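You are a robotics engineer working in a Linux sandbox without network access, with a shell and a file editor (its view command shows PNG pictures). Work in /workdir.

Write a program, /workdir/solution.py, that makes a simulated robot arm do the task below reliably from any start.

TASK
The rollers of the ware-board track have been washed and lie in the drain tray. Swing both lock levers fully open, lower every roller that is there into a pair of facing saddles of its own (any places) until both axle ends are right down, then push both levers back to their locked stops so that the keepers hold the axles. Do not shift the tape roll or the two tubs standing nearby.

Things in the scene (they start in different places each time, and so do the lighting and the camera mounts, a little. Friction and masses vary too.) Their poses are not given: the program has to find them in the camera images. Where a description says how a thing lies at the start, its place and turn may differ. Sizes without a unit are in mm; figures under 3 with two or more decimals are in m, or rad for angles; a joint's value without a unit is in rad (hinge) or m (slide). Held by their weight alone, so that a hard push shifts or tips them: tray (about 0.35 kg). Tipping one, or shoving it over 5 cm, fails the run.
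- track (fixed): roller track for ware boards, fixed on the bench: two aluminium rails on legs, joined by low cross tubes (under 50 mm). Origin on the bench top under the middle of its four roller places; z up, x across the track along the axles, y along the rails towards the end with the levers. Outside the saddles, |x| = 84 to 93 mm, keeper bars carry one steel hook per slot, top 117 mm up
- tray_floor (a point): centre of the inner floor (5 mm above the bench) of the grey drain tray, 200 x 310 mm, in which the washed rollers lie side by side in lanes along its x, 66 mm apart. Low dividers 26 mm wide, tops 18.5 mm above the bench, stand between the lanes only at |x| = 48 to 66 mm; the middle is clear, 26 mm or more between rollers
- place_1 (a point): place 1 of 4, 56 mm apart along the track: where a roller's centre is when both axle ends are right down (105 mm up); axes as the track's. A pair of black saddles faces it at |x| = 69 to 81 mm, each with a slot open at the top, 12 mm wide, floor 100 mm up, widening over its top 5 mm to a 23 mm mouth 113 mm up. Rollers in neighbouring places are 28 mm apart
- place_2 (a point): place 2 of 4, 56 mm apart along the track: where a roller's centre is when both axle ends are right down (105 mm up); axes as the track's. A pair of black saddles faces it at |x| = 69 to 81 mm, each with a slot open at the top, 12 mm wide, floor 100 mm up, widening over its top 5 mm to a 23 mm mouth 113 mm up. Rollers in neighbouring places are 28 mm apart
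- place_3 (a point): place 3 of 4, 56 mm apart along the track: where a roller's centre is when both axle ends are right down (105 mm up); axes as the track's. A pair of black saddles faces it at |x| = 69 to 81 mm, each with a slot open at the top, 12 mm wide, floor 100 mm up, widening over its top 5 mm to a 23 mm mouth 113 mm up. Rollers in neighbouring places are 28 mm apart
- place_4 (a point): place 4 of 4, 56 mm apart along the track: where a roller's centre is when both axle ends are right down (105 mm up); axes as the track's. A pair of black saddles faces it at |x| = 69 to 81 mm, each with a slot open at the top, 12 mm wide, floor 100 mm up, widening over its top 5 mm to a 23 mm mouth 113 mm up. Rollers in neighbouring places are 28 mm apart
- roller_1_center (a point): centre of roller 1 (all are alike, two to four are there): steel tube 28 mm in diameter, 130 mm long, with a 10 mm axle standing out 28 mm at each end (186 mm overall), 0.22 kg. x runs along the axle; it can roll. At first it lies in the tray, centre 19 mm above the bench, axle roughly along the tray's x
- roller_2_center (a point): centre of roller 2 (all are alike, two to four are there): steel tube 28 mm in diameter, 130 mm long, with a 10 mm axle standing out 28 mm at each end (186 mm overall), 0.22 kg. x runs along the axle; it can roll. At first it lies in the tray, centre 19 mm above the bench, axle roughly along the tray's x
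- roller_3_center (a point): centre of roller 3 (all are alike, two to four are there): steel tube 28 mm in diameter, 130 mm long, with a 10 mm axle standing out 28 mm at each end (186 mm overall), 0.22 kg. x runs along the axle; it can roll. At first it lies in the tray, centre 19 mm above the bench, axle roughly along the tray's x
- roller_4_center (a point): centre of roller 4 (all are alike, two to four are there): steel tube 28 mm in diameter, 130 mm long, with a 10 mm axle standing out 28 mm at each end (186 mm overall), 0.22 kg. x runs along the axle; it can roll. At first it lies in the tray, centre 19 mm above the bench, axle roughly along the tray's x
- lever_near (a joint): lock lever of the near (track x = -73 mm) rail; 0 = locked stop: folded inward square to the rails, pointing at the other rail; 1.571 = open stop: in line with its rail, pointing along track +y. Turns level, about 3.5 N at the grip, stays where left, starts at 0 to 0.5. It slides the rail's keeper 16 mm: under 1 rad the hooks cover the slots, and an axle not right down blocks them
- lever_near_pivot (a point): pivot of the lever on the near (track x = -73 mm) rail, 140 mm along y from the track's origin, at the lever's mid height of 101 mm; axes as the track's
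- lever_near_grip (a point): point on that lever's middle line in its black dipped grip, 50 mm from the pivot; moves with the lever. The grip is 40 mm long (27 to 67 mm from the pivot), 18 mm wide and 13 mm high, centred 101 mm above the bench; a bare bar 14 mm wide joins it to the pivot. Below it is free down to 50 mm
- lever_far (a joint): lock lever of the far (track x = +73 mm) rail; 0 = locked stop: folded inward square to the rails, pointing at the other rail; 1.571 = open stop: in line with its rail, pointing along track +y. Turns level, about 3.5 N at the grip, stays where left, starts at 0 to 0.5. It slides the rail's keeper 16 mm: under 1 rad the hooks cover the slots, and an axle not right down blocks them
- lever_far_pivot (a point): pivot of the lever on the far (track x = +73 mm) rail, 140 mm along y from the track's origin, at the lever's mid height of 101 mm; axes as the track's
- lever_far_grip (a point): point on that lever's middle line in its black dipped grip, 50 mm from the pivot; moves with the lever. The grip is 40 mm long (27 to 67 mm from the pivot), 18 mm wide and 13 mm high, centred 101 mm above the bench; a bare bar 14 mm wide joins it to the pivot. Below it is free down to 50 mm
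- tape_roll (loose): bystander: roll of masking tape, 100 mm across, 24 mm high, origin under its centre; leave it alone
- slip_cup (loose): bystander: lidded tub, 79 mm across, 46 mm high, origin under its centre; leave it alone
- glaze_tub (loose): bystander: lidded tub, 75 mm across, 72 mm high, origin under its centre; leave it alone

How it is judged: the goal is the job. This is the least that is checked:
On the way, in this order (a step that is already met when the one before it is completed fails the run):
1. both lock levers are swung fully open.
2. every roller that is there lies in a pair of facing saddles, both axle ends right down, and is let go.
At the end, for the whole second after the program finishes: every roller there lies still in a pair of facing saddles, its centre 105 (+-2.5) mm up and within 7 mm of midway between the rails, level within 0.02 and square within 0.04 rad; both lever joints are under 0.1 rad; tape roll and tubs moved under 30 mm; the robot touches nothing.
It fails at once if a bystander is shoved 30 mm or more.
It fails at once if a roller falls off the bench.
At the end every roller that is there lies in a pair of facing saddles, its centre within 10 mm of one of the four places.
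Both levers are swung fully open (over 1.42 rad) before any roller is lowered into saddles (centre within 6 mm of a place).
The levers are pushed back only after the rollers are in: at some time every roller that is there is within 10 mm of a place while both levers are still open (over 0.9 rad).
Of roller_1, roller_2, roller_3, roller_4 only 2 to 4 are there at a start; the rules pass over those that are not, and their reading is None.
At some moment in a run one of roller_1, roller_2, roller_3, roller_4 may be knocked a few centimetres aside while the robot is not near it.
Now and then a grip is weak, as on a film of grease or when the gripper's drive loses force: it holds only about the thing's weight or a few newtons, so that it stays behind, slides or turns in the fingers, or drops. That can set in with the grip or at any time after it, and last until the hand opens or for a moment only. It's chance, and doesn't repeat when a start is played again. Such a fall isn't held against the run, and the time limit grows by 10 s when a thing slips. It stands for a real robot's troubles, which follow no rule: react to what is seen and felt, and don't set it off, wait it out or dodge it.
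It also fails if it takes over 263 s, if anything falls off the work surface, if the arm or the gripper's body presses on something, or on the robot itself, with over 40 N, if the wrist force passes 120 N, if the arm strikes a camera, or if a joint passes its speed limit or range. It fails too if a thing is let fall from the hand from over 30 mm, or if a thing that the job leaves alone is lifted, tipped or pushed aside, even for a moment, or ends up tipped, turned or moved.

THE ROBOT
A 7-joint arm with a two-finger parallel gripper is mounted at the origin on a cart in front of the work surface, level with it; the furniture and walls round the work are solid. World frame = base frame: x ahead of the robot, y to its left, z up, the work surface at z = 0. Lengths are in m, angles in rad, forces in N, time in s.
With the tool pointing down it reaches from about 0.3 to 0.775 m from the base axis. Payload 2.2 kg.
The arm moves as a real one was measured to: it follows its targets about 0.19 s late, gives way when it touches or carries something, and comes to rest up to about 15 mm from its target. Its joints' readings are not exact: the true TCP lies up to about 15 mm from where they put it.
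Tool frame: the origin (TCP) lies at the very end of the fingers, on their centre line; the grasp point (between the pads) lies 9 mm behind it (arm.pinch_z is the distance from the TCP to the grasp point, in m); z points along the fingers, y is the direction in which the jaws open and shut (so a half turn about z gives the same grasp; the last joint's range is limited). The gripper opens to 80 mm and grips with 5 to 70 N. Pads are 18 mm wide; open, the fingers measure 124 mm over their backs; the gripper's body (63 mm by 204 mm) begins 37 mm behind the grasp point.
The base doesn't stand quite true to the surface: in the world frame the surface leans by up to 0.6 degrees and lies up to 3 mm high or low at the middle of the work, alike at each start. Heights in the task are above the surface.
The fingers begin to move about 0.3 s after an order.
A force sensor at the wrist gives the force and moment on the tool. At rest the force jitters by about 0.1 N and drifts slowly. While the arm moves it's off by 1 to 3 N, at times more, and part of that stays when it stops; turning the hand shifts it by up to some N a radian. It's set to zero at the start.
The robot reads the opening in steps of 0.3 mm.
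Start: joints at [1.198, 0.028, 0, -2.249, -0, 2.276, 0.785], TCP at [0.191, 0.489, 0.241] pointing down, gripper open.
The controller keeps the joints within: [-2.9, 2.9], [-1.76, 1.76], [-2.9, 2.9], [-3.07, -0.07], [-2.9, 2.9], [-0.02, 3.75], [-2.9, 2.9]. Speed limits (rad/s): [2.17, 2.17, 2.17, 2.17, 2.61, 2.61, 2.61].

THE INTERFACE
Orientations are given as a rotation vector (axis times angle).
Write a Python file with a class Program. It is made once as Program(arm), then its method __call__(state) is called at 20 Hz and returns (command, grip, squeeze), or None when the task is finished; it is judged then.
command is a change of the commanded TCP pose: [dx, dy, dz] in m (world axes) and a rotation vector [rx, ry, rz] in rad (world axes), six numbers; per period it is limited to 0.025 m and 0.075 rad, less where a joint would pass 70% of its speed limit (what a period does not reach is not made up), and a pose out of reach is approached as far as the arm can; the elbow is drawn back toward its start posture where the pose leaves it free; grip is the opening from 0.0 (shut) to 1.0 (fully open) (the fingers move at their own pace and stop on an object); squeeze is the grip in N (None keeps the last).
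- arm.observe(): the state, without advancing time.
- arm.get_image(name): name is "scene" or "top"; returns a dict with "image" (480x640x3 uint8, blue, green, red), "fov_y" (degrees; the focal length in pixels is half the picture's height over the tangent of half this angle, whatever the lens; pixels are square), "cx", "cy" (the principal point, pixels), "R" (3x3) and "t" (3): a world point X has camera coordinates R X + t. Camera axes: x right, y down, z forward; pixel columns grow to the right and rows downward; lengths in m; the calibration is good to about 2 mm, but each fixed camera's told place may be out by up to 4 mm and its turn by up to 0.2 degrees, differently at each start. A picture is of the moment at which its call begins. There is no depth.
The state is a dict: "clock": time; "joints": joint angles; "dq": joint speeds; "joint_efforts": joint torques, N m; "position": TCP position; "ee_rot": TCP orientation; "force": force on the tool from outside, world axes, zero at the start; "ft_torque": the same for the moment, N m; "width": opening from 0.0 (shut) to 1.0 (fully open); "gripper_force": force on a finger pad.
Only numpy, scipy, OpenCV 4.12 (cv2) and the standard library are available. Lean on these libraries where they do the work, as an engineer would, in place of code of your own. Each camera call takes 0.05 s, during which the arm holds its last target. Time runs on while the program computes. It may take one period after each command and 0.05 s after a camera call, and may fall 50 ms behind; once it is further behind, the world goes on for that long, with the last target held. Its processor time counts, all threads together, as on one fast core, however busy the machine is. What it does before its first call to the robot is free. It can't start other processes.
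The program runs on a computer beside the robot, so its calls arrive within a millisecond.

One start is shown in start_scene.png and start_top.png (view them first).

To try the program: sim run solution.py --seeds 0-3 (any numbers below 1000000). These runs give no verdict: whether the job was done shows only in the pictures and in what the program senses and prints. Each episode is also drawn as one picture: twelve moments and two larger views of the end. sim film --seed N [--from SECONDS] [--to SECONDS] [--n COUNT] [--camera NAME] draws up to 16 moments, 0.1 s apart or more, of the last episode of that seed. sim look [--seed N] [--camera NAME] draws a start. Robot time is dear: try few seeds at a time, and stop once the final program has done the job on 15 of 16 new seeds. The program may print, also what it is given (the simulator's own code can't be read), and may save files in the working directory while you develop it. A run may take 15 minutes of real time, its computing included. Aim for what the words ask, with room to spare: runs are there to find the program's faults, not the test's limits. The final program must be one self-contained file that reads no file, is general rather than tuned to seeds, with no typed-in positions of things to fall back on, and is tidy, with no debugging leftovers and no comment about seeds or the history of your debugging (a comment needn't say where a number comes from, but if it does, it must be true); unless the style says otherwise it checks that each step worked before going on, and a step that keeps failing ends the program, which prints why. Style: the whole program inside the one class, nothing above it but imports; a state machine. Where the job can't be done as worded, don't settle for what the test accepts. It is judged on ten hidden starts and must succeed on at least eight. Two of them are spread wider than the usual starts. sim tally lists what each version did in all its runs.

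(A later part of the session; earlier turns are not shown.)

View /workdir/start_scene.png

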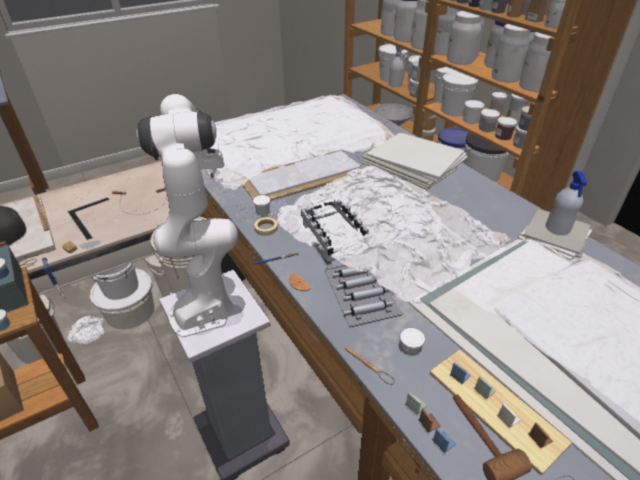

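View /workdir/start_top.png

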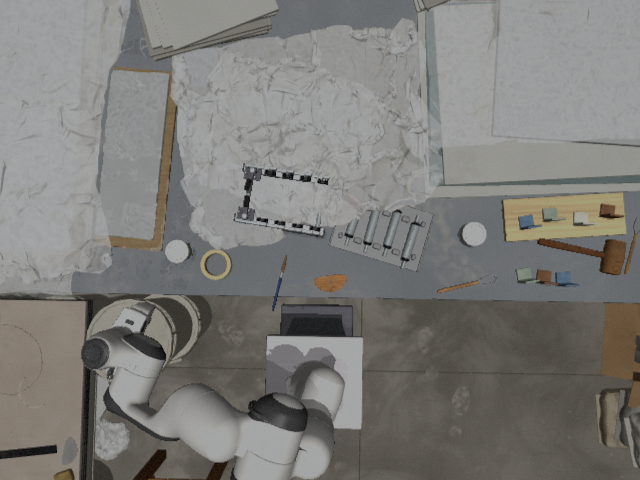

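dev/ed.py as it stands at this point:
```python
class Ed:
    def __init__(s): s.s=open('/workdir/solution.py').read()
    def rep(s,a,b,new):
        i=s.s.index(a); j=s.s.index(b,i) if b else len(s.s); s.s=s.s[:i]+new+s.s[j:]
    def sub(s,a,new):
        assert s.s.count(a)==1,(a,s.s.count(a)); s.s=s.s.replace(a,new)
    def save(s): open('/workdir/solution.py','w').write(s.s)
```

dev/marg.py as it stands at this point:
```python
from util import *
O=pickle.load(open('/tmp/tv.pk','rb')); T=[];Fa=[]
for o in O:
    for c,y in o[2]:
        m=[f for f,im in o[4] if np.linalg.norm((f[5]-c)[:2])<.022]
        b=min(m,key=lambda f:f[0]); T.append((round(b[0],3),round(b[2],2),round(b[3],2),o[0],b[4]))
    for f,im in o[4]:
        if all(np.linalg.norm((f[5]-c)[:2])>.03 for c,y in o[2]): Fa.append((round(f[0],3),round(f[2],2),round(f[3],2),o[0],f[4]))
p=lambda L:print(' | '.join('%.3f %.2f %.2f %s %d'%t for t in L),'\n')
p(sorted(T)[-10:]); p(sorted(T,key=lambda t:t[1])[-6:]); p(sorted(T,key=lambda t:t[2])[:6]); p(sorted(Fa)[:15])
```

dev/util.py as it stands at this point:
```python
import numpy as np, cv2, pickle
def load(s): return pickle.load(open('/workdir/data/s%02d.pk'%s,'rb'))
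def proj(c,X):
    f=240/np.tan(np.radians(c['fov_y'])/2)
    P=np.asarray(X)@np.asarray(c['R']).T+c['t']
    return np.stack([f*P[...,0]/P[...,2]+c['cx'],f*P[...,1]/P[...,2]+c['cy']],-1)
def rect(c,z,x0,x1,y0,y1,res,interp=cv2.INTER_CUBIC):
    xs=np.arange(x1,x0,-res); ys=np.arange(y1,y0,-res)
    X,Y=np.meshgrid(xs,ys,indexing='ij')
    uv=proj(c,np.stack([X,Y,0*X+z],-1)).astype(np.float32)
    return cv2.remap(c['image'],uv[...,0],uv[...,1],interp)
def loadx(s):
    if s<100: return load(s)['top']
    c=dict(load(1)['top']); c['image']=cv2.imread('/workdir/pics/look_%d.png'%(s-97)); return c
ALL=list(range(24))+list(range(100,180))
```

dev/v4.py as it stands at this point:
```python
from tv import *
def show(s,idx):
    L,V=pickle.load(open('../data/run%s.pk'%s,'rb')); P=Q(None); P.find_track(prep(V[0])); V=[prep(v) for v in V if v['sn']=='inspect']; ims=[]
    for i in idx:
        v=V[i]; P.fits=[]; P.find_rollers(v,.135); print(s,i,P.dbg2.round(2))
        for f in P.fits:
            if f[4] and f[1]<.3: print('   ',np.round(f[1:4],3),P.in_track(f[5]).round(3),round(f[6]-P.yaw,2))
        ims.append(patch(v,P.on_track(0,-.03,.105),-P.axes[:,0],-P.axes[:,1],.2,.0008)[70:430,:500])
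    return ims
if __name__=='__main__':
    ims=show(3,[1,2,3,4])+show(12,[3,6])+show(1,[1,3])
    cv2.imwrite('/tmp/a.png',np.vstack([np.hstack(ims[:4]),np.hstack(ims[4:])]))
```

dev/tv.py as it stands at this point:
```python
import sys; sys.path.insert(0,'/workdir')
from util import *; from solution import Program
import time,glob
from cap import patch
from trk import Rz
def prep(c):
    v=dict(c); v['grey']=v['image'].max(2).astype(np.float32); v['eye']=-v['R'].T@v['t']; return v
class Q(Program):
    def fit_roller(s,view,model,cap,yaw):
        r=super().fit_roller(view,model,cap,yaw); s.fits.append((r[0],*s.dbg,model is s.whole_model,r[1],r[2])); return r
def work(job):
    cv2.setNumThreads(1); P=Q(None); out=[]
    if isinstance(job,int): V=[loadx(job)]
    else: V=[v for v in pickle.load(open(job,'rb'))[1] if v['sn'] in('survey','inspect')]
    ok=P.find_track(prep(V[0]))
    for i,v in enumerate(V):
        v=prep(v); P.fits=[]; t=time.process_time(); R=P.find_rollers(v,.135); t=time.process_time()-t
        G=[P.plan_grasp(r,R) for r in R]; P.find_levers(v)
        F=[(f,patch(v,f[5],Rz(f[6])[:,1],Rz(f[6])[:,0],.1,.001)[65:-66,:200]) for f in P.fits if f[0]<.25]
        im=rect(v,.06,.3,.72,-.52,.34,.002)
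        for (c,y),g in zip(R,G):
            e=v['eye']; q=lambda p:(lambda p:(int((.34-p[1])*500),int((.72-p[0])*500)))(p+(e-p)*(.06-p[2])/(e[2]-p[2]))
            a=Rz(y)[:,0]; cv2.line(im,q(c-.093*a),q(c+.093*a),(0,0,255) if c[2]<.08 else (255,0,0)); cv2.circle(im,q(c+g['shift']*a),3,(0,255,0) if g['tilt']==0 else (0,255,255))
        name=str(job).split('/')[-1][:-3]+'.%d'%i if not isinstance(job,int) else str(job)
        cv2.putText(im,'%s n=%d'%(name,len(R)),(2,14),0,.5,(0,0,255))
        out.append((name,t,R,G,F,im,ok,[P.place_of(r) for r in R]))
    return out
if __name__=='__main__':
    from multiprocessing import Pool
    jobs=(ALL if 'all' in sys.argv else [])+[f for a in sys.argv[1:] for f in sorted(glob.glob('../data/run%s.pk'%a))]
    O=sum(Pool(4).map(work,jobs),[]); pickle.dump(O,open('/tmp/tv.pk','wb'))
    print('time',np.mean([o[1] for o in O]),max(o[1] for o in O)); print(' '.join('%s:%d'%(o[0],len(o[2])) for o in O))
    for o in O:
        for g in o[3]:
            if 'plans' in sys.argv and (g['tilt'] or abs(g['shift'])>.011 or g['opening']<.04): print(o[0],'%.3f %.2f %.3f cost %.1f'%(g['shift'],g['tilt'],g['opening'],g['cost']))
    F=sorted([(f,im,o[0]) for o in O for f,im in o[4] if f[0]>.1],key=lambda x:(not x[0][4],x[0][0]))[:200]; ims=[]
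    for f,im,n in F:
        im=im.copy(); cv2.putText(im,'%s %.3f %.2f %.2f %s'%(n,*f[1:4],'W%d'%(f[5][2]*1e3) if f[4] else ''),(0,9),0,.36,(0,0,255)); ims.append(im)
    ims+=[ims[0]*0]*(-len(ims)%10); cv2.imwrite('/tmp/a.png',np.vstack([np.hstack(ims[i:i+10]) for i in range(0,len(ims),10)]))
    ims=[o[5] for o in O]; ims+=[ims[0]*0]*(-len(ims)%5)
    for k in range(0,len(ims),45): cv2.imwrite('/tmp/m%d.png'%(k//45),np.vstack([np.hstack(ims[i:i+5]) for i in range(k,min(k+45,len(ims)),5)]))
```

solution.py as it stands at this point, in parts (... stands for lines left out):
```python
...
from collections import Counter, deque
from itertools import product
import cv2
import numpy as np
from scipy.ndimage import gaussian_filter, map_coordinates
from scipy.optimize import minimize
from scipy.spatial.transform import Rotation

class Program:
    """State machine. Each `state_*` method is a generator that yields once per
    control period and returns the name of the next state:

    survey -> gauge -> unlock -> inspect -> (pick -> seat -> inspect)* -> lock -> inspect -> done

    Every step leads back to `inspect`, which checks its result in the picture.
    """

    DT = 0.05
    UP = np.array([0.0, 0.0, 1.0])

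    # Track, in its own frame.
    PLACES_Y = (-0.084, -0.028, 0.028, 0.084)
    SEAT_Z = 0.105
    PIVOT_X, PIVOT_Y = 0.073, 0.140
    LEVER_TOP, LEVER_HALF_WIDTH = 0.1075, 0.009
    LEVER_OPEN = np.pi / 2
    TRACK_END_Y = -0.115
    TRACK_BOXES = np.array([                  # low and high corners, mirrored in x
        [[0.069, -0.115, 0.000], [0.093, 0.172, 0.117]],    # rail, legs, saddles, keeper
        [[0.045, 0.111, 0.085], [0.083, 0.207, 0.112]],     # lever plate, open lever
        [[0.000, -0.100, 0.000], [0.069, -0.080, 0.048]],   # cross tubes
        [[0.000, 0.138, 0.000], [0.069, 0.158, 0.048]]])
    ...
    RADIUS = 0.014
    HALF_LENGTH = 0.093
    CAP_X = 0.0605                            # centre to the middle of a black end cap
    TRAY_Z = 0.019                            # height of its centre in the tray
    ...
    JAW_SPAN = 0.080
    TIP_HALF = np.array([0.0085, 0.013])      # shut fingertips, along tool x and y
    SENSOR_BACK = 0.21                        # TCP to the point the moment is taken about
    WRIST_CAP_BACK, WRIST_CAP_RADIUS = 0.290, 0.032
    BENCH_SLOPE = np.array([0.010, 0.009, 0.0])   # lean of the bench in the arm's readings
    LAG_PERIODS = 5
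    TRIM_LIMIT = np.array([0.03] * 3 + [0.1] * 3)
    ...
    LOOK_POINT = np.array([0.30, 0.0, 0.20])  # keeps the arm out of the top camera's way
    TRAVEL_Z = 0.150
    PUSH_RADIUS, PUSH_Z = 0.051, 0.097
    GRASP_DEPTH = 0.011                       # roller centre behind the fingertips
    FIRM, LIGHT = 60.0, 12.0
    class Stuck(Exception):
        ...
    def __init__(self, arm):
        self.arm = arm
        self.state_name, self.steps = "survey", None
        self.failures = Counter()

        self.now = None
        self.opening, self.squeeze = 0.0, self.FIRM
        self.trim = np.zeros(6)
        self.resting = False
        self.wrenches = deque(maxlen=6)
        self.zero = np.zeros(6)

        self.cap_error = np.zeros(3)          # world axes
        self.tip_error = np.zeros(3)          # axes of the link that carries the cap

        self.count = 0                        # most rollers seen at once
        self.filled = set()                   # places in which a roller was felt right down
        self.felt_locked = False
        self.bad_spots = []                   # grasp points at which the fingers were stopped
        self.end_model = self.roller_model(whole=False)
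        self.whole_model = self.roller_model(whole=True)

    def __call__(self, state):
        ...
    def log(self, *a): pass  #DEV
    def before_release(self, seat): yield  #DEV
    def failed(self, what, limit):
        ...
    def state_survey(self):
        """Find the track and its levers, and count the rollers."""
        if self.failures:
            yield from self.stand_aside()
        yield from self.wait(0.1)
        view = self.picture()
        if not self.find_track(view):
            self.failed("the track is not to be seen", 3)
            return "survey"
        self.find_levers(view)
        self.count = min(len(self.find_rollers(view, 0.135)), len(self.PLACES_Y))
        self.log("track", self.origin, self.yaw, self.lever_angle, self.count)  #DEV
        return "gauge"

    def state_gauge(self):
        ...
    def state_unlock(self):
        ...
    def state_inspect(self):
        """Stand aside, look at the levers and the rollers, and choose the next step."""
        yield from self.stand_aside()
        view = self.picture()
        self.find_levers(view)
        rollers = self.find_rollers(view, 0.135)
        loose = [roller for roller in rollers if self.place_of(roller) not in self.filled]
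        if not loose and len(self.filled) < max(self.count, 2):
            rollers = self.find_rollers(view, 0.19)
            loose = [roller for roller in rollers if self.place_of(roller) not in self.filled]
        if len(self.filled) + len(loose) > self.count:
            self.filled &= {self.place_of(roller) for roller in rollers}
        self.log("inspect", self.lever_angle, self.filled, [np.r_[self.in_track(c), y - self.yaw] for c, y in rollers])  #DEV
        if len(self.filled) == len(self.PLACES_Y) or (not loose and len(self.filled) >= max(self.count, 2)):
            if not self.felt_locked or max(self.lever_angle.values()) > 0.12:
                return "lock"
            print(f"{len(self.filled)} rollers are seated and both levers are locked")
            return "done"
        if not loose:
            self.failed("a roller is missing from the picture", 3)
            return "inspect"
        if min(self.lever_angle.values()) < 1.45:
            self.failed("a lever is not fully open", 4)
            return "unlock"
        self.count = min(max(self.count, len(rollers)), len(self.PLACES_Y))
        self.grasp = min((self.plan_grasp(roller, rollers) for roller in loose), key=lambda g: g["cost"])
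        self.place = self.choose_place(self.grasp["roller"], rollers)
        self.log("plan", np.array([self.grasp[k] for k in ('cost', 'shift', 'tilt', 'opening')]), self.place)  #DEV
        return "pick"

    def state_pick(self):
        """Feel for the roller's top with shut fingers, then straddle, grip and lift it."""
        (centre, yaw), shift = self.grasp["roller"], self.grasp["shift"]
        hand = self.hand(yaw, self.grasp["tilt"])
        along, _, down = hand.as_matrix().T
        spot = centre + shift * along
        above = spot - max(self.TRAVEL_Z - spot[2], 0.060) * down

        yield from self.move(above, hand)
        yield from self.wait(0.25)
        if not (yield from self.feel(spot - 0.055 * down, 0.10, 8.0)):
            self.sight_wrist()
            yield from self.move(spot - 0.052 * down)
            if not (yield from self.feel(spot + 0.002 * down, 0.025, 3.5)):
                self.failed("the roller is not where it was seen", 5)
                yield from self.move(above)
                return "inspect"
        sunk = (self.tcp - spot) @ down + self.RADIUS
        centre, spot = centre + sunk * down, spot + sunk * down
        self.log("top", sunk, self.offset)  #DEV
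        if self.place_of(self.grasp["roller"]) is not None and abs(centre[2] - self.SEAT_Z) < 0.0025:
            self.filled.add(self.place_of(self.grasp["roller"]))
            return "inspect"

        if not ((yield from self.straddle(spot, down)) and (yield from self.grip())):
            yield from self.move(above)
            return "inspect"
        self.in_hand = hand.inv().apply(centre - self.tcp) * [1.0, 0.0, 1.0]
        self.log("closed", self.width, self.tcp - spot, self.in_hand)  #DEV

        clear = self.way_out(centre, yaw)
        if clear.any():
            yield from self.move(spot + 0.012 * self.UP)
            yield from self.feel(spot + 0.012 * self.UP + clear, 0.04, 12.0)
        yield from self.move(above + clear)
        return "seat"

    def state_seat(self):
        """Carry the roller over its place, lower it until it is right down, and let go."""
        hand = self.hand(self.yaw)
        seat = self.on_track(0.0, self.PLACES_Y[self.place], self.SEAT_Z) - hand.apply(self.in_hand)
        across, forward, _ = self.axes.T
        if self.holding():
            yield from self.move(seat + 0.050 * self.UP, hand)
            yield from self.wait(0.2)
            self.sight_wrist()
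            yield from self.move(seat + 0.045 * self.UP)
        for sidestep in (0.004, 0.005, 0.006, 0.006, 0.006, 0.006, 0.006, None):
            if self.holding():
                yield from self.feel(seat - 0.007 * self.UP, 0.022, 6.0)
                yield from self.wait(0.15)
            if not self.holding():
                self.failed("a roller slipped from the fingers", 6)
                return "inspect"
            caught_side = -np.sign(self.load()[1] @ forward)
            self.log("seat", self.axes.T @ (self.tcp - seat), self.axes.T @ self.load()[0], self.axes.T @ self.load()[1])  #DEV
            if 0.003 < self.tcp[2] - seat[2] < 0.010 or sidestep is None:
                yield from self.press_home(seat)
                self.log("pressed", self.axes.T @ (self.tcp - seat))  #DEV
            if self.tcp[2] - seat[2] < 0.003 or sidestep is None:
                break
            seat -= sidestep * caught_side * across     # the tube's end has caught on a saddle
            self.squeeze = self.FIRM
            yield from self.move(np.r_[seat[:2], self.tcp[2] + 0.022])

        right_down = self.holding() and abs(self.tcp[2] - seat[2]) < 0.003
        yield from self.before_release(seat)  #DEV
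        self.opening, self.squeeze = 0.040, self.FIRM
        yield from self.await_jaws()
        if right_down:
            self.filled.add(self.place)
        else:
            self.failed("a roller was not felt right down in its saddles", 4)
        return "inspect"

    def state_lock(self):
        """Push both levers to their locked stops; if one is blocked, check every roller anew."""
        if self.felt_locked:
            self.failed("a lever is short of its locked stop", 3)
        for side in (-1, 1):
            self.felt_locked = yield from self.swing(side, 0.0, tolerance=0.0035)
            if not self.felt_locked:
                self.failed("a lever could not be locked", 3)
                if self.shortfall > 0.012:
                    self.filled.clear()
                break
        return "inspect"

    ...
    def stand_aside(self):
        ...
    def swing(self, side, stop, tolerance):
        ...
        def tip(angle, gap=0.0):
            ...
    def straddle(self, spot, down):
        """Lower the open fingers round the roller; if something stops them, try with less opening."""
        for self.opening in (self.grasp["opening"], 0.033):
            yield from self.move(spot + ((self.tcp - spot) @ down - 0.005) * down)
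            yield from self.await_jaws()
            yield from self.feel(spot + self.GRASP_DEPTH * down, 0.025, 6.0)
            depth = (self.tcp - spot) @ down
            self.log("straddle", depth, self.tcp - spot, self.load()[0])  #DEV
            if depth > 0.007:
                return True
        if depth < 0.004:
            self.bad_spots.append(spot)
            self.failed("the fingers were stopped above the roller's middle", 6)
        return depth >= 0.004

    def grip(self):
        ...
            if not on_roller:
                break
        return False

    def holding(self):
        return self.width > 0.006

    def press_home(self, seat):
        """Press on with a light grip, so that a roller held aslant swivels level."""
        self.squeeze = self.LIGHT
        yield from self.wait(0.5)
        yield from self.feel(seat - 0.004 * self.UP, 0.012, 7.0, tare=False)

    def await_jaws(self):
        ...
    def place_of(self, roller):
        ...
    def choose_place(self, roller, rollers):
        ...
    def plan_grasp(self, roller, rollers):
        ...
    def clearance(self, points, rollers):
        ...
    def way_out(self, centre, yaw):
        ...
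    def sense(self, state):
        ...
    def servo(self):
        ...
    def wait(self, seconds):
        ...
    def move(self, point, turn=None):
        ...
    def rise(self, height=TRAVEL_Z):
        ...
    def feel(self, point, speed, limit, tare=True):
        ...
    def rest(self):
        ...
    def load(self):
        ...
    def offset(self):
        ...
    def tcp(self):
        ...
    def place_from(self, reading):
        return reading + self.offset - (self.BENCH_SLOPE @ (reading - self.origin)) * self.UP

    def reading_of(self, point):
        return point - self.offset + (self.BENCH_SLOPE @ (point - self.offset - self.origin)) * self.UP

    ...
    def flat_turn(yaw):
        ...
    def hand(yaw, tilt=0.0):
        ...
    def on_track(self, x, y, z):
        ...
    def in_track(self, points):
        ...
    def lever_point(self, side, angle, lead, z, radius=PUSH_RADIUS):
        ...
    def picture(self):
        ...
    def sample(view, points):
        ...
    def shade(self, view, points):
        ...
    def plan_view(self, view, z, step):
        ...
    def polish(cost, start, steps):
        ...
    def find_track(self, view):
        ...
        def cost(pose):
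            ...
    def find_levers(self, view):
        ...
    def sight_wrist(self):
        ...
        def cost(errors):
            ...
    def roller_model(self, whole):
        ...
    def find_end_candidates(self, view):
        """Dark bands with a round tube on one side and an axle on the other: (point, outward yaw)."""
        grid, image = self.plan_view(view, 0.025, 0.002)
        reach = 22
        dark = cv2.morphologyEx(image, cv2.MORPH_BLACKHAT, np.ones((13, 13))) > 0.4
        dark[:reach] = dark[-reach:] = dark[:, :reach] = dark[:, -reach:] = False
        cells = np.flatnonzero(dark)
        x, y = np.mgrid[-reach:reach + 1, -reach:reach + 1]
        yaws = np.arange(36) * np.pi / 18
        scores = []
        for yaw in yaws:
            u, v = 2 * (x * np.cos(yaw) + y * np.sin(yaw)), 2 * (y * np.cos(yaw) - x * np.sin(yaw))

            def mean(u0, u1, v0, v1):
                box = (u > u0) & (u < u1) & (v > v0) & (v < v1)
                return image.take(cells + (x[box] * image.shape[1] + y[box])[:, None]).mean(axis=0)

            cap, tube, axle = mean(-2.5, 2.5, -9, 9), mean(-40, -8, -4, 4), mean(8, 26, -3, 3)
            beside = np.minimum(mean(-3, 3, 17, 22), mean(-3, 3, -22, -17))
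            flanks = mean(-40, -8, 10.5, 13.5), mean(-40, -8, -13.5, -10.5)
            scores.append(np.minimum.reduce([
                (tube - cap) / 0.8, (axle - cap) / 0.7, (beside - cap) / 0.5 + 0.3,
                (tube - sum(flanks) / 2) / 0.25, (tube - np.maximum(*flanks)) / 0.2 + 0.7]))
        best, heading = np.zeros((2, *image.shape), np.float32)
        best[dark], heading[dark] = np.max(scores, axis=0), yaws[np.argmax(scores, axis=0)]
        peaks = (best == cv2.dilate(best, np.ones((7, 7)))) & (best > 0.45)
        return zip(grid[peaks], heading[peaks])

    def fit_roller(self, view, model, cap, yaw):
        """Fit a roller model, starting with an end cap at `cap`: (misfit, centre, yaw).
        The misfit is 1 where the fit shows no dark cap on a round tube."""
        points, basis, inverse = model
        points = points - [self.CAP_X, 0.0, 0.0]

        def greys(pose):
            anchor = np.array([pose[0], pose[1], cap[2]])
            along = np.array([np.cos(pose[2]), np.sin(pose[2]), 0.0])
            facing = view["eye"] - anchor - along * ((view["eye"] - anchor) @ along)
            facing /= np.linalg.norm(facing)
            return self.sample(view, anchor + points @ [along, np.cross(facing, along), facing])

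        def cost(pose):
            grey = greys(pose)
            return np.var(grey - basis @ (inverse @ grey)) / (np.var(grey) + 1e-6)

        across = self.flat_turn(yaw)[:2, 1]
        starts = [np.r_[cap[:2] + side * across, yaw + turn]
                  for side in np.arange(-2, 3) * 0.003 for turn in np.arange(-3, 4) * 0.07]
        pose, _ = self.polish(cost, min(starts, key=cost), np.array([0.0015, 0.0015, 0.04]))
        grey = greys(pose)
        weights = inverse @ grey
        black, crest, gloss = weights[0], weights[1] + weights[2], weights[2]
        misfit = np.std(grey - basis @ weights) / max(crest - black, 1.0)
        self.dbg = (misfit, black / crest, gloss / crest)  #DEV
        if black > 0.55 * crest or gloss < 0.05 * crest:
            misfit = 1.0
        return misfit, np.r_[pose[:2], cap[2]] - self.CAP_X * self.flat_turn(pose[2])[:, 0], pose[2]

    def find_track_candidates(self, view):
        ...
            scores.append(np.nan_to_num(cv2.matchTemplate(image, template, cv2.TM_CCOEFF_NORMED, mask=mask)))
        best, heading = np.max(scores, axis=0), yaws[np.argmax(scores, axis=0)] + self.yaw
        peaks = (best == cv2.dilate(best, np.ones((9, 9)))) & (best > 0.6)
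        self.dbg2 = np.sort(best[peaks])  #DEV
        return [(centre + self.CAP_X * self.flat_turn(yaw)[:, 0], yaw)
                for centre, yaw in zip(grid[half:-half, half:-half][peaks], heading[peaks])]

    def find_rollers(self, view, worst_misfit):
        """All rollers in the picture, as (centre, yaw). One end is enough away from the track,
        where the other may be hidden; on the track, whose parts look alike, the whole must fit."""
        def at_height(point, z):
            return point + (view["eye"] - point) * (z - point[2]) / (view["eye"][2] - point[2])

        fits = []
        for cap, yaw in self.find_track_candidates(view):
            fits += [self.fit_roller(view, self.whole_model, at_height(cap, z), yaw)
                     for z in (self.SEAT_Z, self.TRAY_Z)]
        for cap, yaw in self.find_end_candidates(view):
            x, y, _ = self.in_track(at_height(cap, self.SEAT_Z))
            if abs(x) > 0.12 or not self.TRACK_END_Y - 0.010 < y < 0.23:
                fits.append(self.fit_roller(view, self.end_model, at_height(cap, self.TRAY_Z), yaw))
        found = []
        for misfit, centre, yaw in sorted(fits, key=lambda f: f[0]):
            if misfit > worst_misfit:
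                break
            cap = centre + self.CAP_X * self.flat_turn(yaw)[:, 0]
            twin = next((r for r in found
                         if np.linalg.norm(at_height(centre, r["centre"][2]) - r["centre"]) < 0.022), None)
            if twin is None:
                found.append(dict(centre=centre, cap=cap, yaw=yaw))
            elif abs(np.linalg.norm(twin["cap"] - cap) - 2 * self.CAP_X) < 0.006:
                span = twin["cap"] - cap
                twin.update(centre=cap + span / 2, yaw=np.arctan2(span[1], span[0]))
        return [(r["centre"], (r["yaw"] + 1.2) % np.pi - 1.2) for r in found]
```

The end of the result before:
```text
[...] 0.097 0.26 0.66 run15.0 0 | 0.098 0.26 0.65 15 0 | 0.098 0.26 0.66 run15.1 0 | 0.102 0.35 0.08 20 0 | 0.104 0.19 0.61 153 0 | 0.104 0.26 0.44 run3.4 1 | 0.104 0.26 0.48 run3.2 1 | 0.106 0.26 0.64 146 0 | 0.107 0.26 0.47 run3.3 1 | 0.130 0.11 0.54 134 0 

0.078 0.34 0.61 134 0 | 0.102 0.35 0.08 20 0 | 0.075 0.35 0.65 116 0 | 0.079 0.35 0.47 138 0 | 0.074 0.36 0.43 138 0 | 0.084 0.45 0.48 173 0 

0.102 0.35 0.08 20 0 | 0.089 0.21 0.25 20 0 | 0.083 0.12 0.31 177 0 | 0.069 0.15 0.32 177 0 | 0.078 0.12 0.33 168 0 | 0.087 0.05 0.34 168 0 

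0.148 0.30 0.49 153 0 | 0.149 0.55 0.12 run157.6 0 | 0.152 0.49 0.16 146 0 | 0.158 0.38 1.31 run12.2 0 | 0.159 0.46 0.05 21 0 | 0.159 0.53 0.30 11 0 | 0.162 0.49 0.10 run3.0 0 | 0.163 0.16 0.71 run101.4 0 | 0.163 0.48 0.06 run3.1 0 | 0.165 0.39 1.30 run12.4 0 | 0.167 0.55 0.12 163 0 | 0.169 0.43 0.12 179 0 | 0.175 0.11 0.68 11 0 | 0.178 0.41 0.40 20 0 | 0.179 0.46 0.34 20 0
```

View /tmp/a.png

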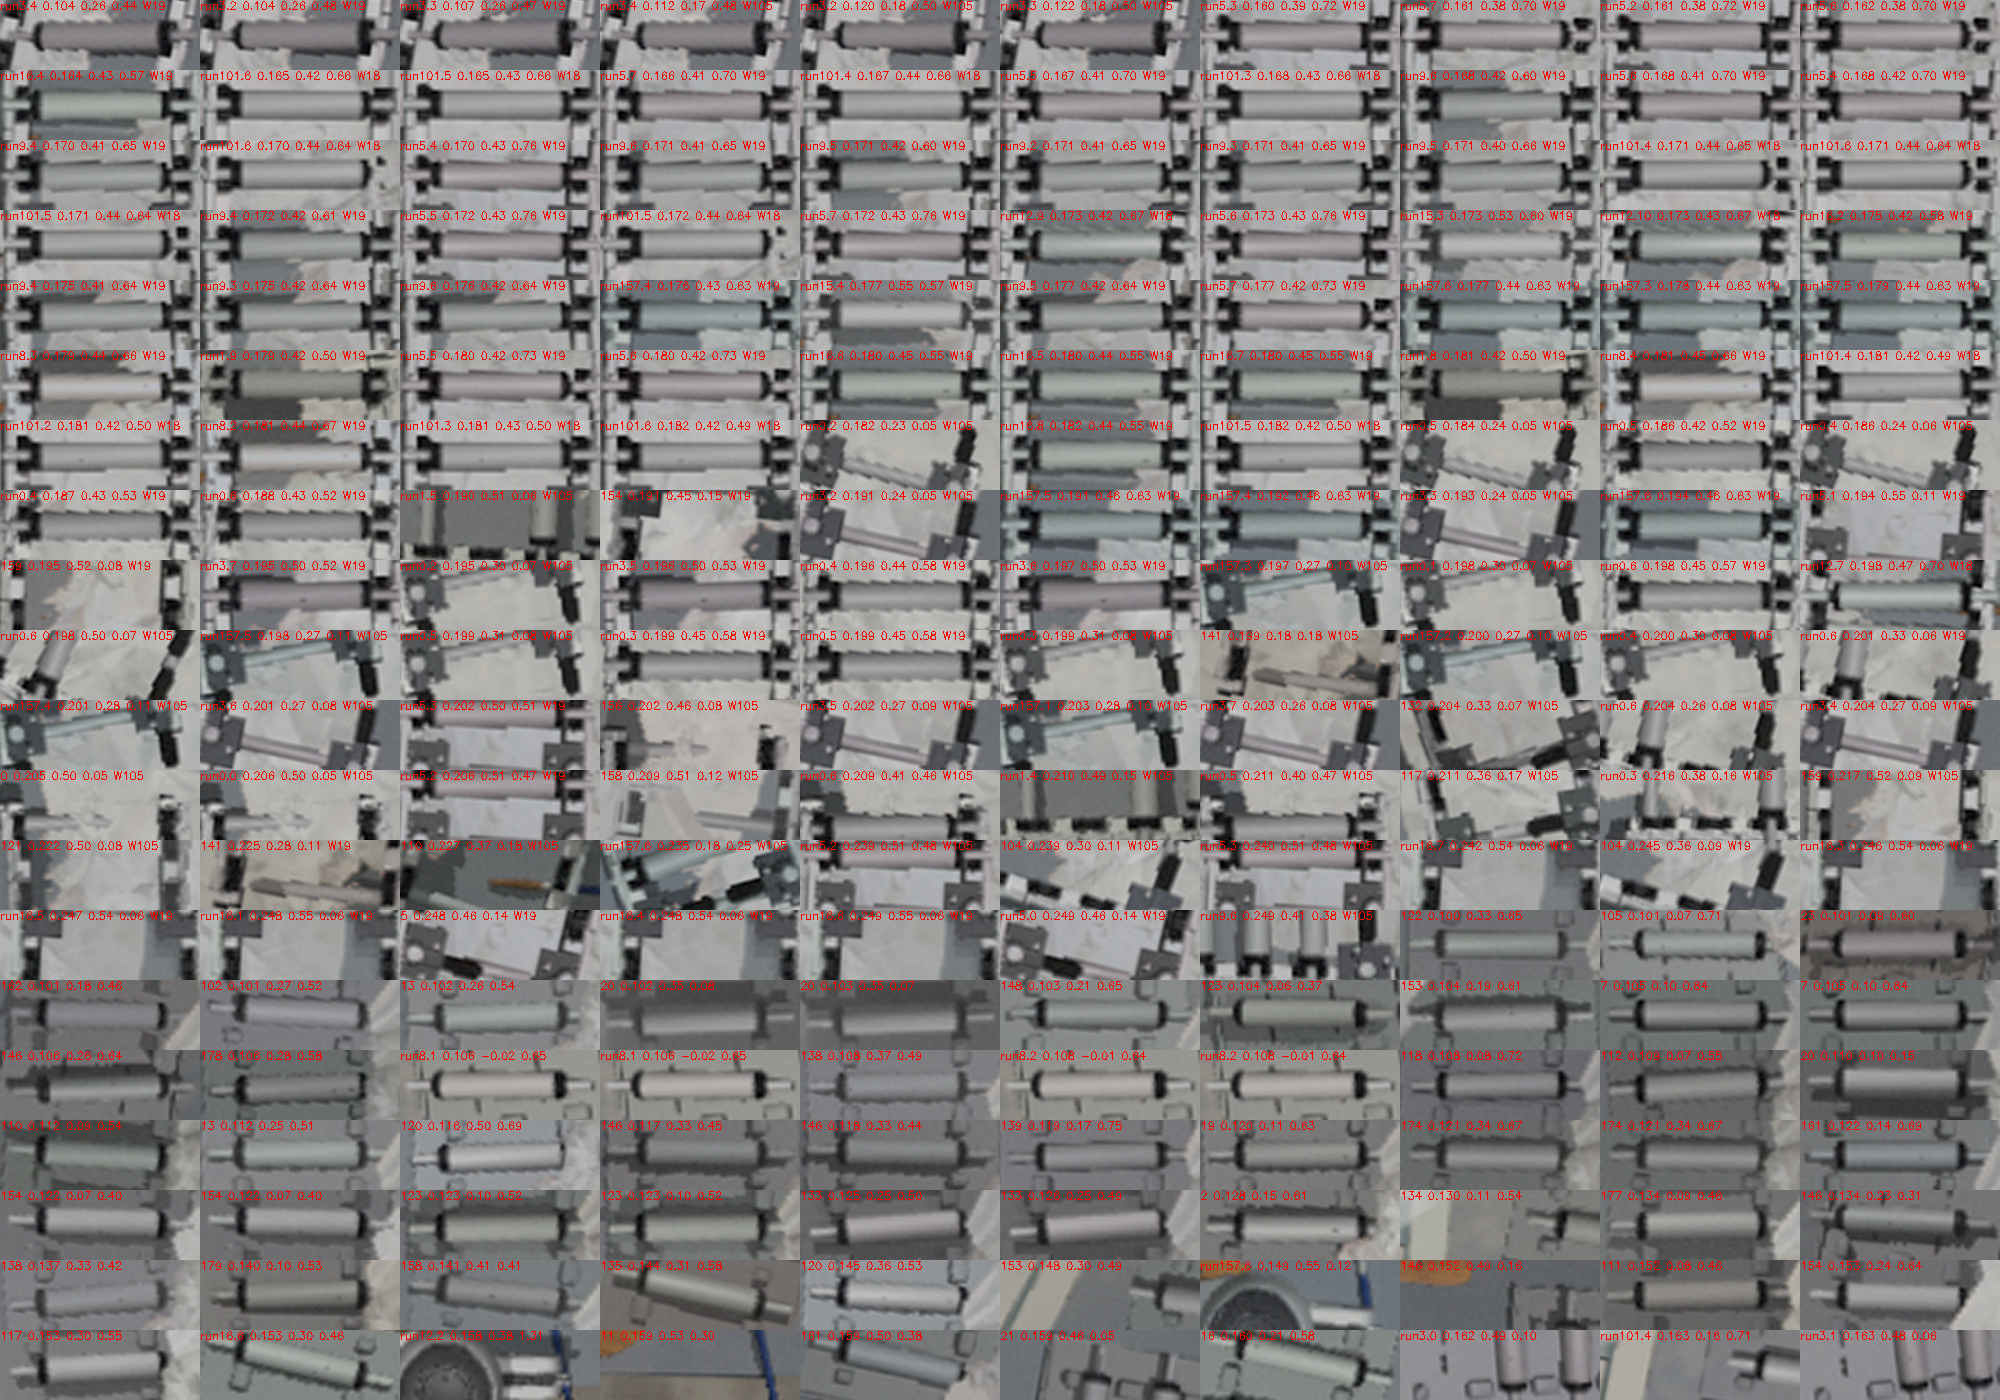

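```bash
cd /workdir/dev; cat > hid.py <<'E'
from tv import *
O=pickle.load(open('/tmp/tv.pk','rb'))
T=[]
for o in O:
    if o[0].isdigit() and len(o[2])==4:
        c=np.mean([r[0] for r in o[2]],0); T.append((*c[:2],np.mean([r[1] for r in o[2]])))
T=np.array(T); print(len(T),np.percentile(T,[0,5,25,50,75,95,100],axis=0).round(3))
ims=np.array([rect(load(s)['top'],.033,.3,.75,-.5,.1,.002).mean(2) for s in range(24)])
ims/=ims[:,5:40,20:150].mean((1,2))[:,None,None]
M=np.percentile(ims,15,axis=0)>.8; M=cv2.morphologyEx(M.astype(np.uint8),cv2.MORPH_CLOSE,np.ones((7,7))); cv2.imwrite('/tmp/b.png',M*255)
rng=np.random.default_rng(0); mid=(T.max(0)+T.min(0))/2; half=(T.max(0)-T.min(0))/2
for k in (1,1.25,1.5):
    vis=[]
    for _ in range(4000):
        x,y,a=mid+k*half*rng.uniform(-1,1,3); c=np.array([x,y])+Rz(a)[:2,:2]@[rng.uniform(-.01,.01),.099]
        u=np.arange(-.09,.066,.002); p=c+u[:,None]*Rz(a)[:2,0]
        h=M[((.75-p[:,0])/.002).astype(int),((.1-p[:,1])/.002).astype(int).clip(0)]; vis.append((u[h.argmax()] if h.any() else .066)+.065)
    vis=np.array(vis); print(k,[(t,round((vis<t).mean(),3)) for t in (0.008,.025,.04,.055)])
E
python3 hid.py
```

```text
38 [[ 0.394 -0.334 -0.309]
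 [ 0.401 -0.333 -0.269]
 [ 0.425 -0.307 -0.127]
 [ 0.445 -0.285 -0.008]
 [ 0.464 -0.265  0.108]
 [ 0.486 -0.19   0.255]
 [ 0.517 -0.179  0.315]]
Traceback (most recent call last):
  File "/workdir/dev/hid.py", line 17, in <module>
    h=M[((.75-p[:,0])/.002).astype(int),((.1-p[:,1])/.002).astype(int).clip(0)]; vis.append((u[h.argmax()] if h.any() else .066)+.065)
      ~^^^^^^^^^^^^^^^^^^^^^^^^^^^^^^^^^^^^^^^^^^^^^^^^^^^^^^^^^^^^^^^^^^^^^^^^
IndexError: index 225 is out of bounds for axis 0 with size 225
```

```bash
cd /workdir/dev; sed -i 's|((.75-p\[:,0\])/.002).astype(int)|((.75-p[:,0])/.002).astype(int).clip(0,224)|' hid.py; python3 hid.py | tail -3
```

```text
1 [(0.008, np.float64(0.0)), (0.025, np.float64(0.0)), (0.04, np.float64(0.0)), (0.055, np.float64(0.004))]
1.25 [(0.008, np.float64(0.0)), (0.025, np.float64(0.002)), (0.04, np.float64(0.012)), (0.055, np.float64(0.024))]
1.5 [(0.008, np.float64(0.008)), (0.025, np.float64(0.019)), (0.04, np.float64(0.033)), (0.055, np.float64(0.056))]
```

```bash
cd /workdir/dev; python3 - <<'E'
from ed import Ed
e=Ed()
e.rep('        rollers = self.find_rollers(view, 0.135)','        self.log("inspect"','''        rollers = self.find_rollers(view)
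        loose = [roller for roller in rollers if self.place_of(roller) not in self.filled]
        if len(self.filled) + len(loose) > self.count:      # a seated roller may have been knocked out
            self.filled &= {self.place_of(roller) for roller in rollers}
        self.count = min(max(self.count, len(rollers)), len(self.PLACES_Y))
''')
e.sub('''        self.count = min(max(self.count, len(rollers)), len(self.PLACES_Y))
        self.grasp =''','''        self.grasp =''')
e.sub('if len(self.filled) == len(self.PLACES_Y) or (not loose and len(self.filled) >= max(self.count, 2)):','if len(self.filled) >= self.count:')
e.sub('self.count = min(len(self.find_rollers(view, 0.135)), len(self.PLACES_Y))','self.count = min(max(self.count, len(self.find_rollers(view))), len(self.PLACES_Y))')
e.sub('self.count = 0                        # most rollers seen at once','self.count = 2                        # most rollers seen at once; there are at least two')
e.sub('''        self.felt_locked = False
''','''        self.felt_locked = False
        self.shortfall = 0.0                  # how far before its stop the last lever pushed came to rest
''')
e.sub('''        yield from self.move(above + clear)
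        return "seat"''','''        self.taken_from = hand, self.tcp + clear * 0, above + clear
        yield from self.move(above + clear)
        return "seat"''')
e.sub('self.tcp + clear * 0','spot + clear + self.GRASP_DEPTH * down')
e.rep('        for sidestep in (0.004','    def state_lock','''        for sidestep in (0.004, 0.005) + (0.006,) * 6:
            if self.holding():
                yield from self.feel(seat - 0.007 * self.UP, 0.022, 6.0)
                yield from self.wait(0.15)
            if not self.holding():
                self.failed("a roller slipped from the fingers", 6)
                return "inspect"
            height = self.tcp[2] - seat[2]
            self.log("seat", self.axes.T @ (self.tcp - seat), self.axes.T @ self.load()[0], self.axes.T @ self.load()[1])  #DEV
            if not 0.0115 < height < 0.030:
                break
            # The tube's end has caught on top of a saddle; the moment tells on which.
            seat += sidestep * np.sign(self.load()[1] @ forward) * across
            yield from self.move(np.r_[seat[:2], self.tcp[2] + 0.022])
        if height > 0.0115:
            return "put_back"
        if height > 0.003:
            yield from self.press_home(seat)
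            self.log("pressed", self.axes.T @ (self.tcp - seat))  #DEV
        right_down = self.holding() and abs(self.tcp[2] - seat[2]) < 0.003
        yield from self.before_release(seat)  #DEV
        yield from self.let_go()
        if right_down:
            self.filled.add(self.place)
        else:
            self.failed("a roller was not felt right down in its saddles", 5)
        return "inspect"

    def state_put_back(self):
        """Lay a roller that does not go in back where it came from, to be gripped afresh."""
        hand, point, above = self.taken_from
        yield from self.rise(self.TRAVEL_Z + 0.020)
        yield from self.move(above + 0.020 * self.UP, hand)
        yield from self.wait(0.3)
        yield from self.feel(point, 0.05, 6.0)
        yield from self.press_home(point)
        yield from self.let_go()
        yield from self.move(above)
        self.failed("a roller does not go into its saddles", 3)
        return "inspect"

''')
e.sub('''    def press_home(self, seat):''','''    def press_home(self, point):''')
e.sub('''self.feel(seat - 0.004 * self.UP, 0.012, 7.0, tare=False)
''','''self.feel(point - 0.004 * self.UP, 0.012, 7.0, tare=False)

    def let_go(self):
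        self.opening, self.squeeze = 0.040, self.FIRM
        yield from self.await_jaws()
''')
e.sub('''        for self.opening in (self.grasp["opening"], 0.033):
''','''        for opening in (self.grasp["opening"], 0.033):
            self.opening = opening
''')
e.sub('(self.BENCH_SLOPE @ (reading - self.origin))','(self.BENCH_SLOPE @ reading)')
e.sub('(self.BENCH_SLOPE @ (point - self.offset - self.origin))','(self.BENCH_SLOPE @ (point - self.offset))')
e.sub('& (best > 0.45)','& (best > 0.35)')
e.sub('gloss < 0.05 * crest','gloss < 0.0')
e.sub('''        The misfit is 1 where the fit shows no dark cap on a round tube."""''','''        The misfit is the residual over the contrast, or 1 if there is no dark cap on a round tube."""''')
e.rep('    def find_rollers',None,'''    def find_rollers(self, view):
        """All rollers in the picture, as (centre, yaw). One end is enough away from the track,
        where the other may be hidden; on the track, whose parts look alike, the whole must fit."""
        def at_height(point, z):
            return point + (view["eye"] - point) * (z - point[2]) / (view["eye"][2] - point[2])

        fits = []
        for cap, yaw in self.find_track_candidates(view):
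            fits.append(self.fit_roller(view, self.whole_model, cap, yaw))
            misfit, *pose = self.fit_roller(view, self.whole_model, at_height(cap, self.TRAY_Z), yaw)
            fits.append((misfit + 0.03, *pose))     # a slanting roller on top looks as short as one below
        hand = view["state"]["position"] + 0.08 * self.UP
        for cap, yaw in self.find_end_candidates(view):
            x, y, _ = self.in_track(at_height(cap, self.SEAT_Z))
            on_track = abs(x) < 0.12 and self.TRACK_END_Y - 0.010 < y < 0.23
            x, y, _ = at_height(cap, hand[2]) - hand
            on_hand = x < 0.04 and abs(y) < 0.12
            if not on_track and not on_hand:
                fits.append(self.fit_roller(view, self.end_model, at_height(cap, self.TRAY_Z), yaw))

        found = []
        for misfit, centre, yaw in sorted(fits, key=lambda fit: fit[0]):
            if misfit > (0.17 if len(found) < self.count else 0.13):
                break
            cap = centre + self.CAP_X * self.flat_turn(yaw)[:, 0]
            for known in found:
                x, y, _ = (at_height(cap, known["centre"][2]) - known["centre"]) @ self.flat_turn(known["yaw"])
                if abs(x) < 0.08 and abs(y) < 0.018:
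                    span = known["cap"] - cap
                    if abs(np.linalg.norm(span) - 2 * self.CAP_X) < 0.006 and not known["paired"]:
                        known.update(centre=cap + span / 2, yaw=np.arctan2(span[1], span[0]), paired=True)
                    break
            else:
                found.append(dict(centre=centre, cap=cap, yaw=yaw, paired=False))
        # Of a roller's two yaws, take the one that suits the last joint's range.
        return [(known["centre"], (known["yaw"] + 1.2) % np.pi - 1.2) for known in found]
''')
e.sub('''    Every step leads back to `inspect`, which checks its result in the picture.''','''    Every step leads back to `inspect`, which checks its result in the picture.
    A roller that does not go in gets there by way of `put_back`.''')
e.save()
E
sed -i 's/P.find_rollers(v,.135)/P.find_rollers(v)/' tv.py v4.py; sed -i "s/    v=dict(c); /    v=dict(c); v.setdefault('state',load(0)['st']); /" tv.py
OMP_NUM_THREADS=1 python3 tv.py all '*' | cut -c1-3000; python3 marg.py; python3 - <<'E'
from util import *
import glob
for f in sorted(glob.glob('../data/run*.pk')):
    L=pickle.load(open(f,'rb'))[0]
    F=np.array([np.linalg.norm(l['force'][:2]) for l in L]); v=np.r_[0,np.linalg.norm(np.diff([l['goal'] for l in L],axis=0)[:,:2],axis=1)]
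    k=np.array([l['sn'] in('lock','unlock') for l in L])&(v>.0015)&(v<.0028)&(np.array([abs(l['goal'][2]-.1)<.008 for l in L]))
    k&=np.roll(k,1)&np.roll(k,2)&np.roll(k,3)&np.roll(k,4)&np.roll(k,5)
    if k.any(): print(f[8:],F[k].max().round(1),end='; ')
E
```

```text
time 0.6076820906275509 1.0932277900000003
0:3 1:4 2:4 3:3 4:3 5:4 6:3 7:3 8:2 9:4 10:2 11:3 12:4 13:4 14:2 15:4 16:3 17:4 18:2 19:3 20:2 21:4 22:4 23:2 100:4 101:4 102:3 103:3 104:3 105:2 106:2 107:3 108:4 109:2 110:3 111:4 112:2 113:2 114:2 115:3 116:2 117:4 118:3 119:4 120:3 121:3 122:4 123:2 124:3 125:2 126:4 127:4 128:4 129:4 130:2 131:3 132:3 133:4 134:4 135:3 136:2 137:4 138:4 139:4 140:3 141:2 142:4 143:3 144:4 145:3 146:2 147:3 148:3 149:4 150:4 151:2 152:4 153:3 154:4 155:3 156:4 157:4 158:2 159:3 160:2 161:4 162:2 163:4 164:4 165:3 166:4 167:4 168:3 169:3 170:2 171:3 172:2 173:2 174:3 175:2 176:3 177:3 178:3 179:3 run0.0:3 run0.1:3 run0.2:3 run0.3:3 run0.4:3 run0.5:3 run0.6:3 run1.0:4 run1.1:4 run1.2:4 run1.3:4 run1.4:4 run1.5:4 run1.6:4 run1.7:4 run1.8:4 run1.9:4 run10.0:2 run101.0:4 run101.1:4 run101.2:4 run101.3:4 run101.4:4 run101.5:4 run101.6:4 run12.0:4 run12.1:4 run12.2:4 run12.3:4 run12.4:4 run12.5:4 run12.6:4 run12.7:4 run12.8:4 run12.9:4 run12.10:4 run15.0:4 run15.1:4 run15.2:4 run15.3:4 run15.4:4 run15.5:4 run15.6:4 run157.0:4 run157.1:4 run157.2:4 run157.3:4 run157.4:4 run157.5:4 run157.6:4 run16.0:3 run16.1:3 run16.2:3 run16.3:3 run16.4:3 run16.5:3 run16.6:3 run16.7:3 run16.8:3 run175.0:2 run175.1:2 run175.2:2 run175.3:2 run175.4:2 run3.0:3 run3.1:3 run3.2:3 run3.3:2 run3.4:1 run3.5:1 run3.6:1 run3.7:1 run5.0:4 run5.1:4 run5.2:4 run5.3:4 run5.4:4 run5.5:4 run5.6:4 run5.7:4 run8.0:2 run8.1:2 run8.2:2 run8.3:2 run8.4:2 run9.0:4 run9.1:4 run9.2:4 run9.3:4 run9.4:4 run9.5:4 run9.6:4
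0.097 0.26 0.66 run15.0 0 | 0.098 0.26 0.65 15 0 | 0.098 0.26 0.66 run15.1 0 | 0.102 0.35 0.08 20 0 | 0.104 0.19 0.61 153 0 | 0.104 0.26 0.44 run3.4 1 | 0.104 0.26 0.48 run3.2 1 | 0.106 0.26 0.64 146 0 | 0.107 0.26 0.47 run3.3 1 | 0.127 0.50 0.04 171 0 

0.102 0.35 0.08 20 0 | 0.075 0.35 0.65 116 0 | 0.079 0.35 0.47 138 0 | 0.074 0.36 0.43 138 0 | 0.084 0.45 0.48 173 0 | 0.127 0.50 0.04 171 0 

0.127 0.50 0.04 171 0 | 0.102 0.35 0.08 20 0 | 0.089 0.21 0.25 20 0 | 0.083 0.12 0.31 177 0 | 0.069 0.15 0.32 177 0 | 0.078 0.12 0.33 168 0 

0.130 0.11 0.54 134 0 | 0.148 0.30 0.49 153 0 | 0.148 0.50 0.03 14 0 | 0.152 0.49 0.16 146 0 | 0.158 0.52 0.01 3 0 | 0.159 0.46 0.05 21 0 | 0.159 0.53 0.30 11 0 | 0.162 0.49 0.10 run3.0 0 | 0.163 0.16 0.71 run101.4 0 | 0.163 0.48 0.06 run3.1 0 | 0.167 0.51 0.04 146 0 | 0.167 0.55 0.12 163 0 | 0.168 0.51 0.08 15 0 | 0.168 0.51 0.09 run15.0 0 | 0.169 0.43 0.12 179 0 

run0.pk 7.7; run1.pk 7.9; run101.pk 7.0; run12.pk 7.2; run15.pk 7.1; run157.pk 7.6; run16.pk 7.1; run175.pk 7.0; run3.pk 7.5; run5.pk 8.0; run8.pk 6.4; run9.pk 8.0;
```

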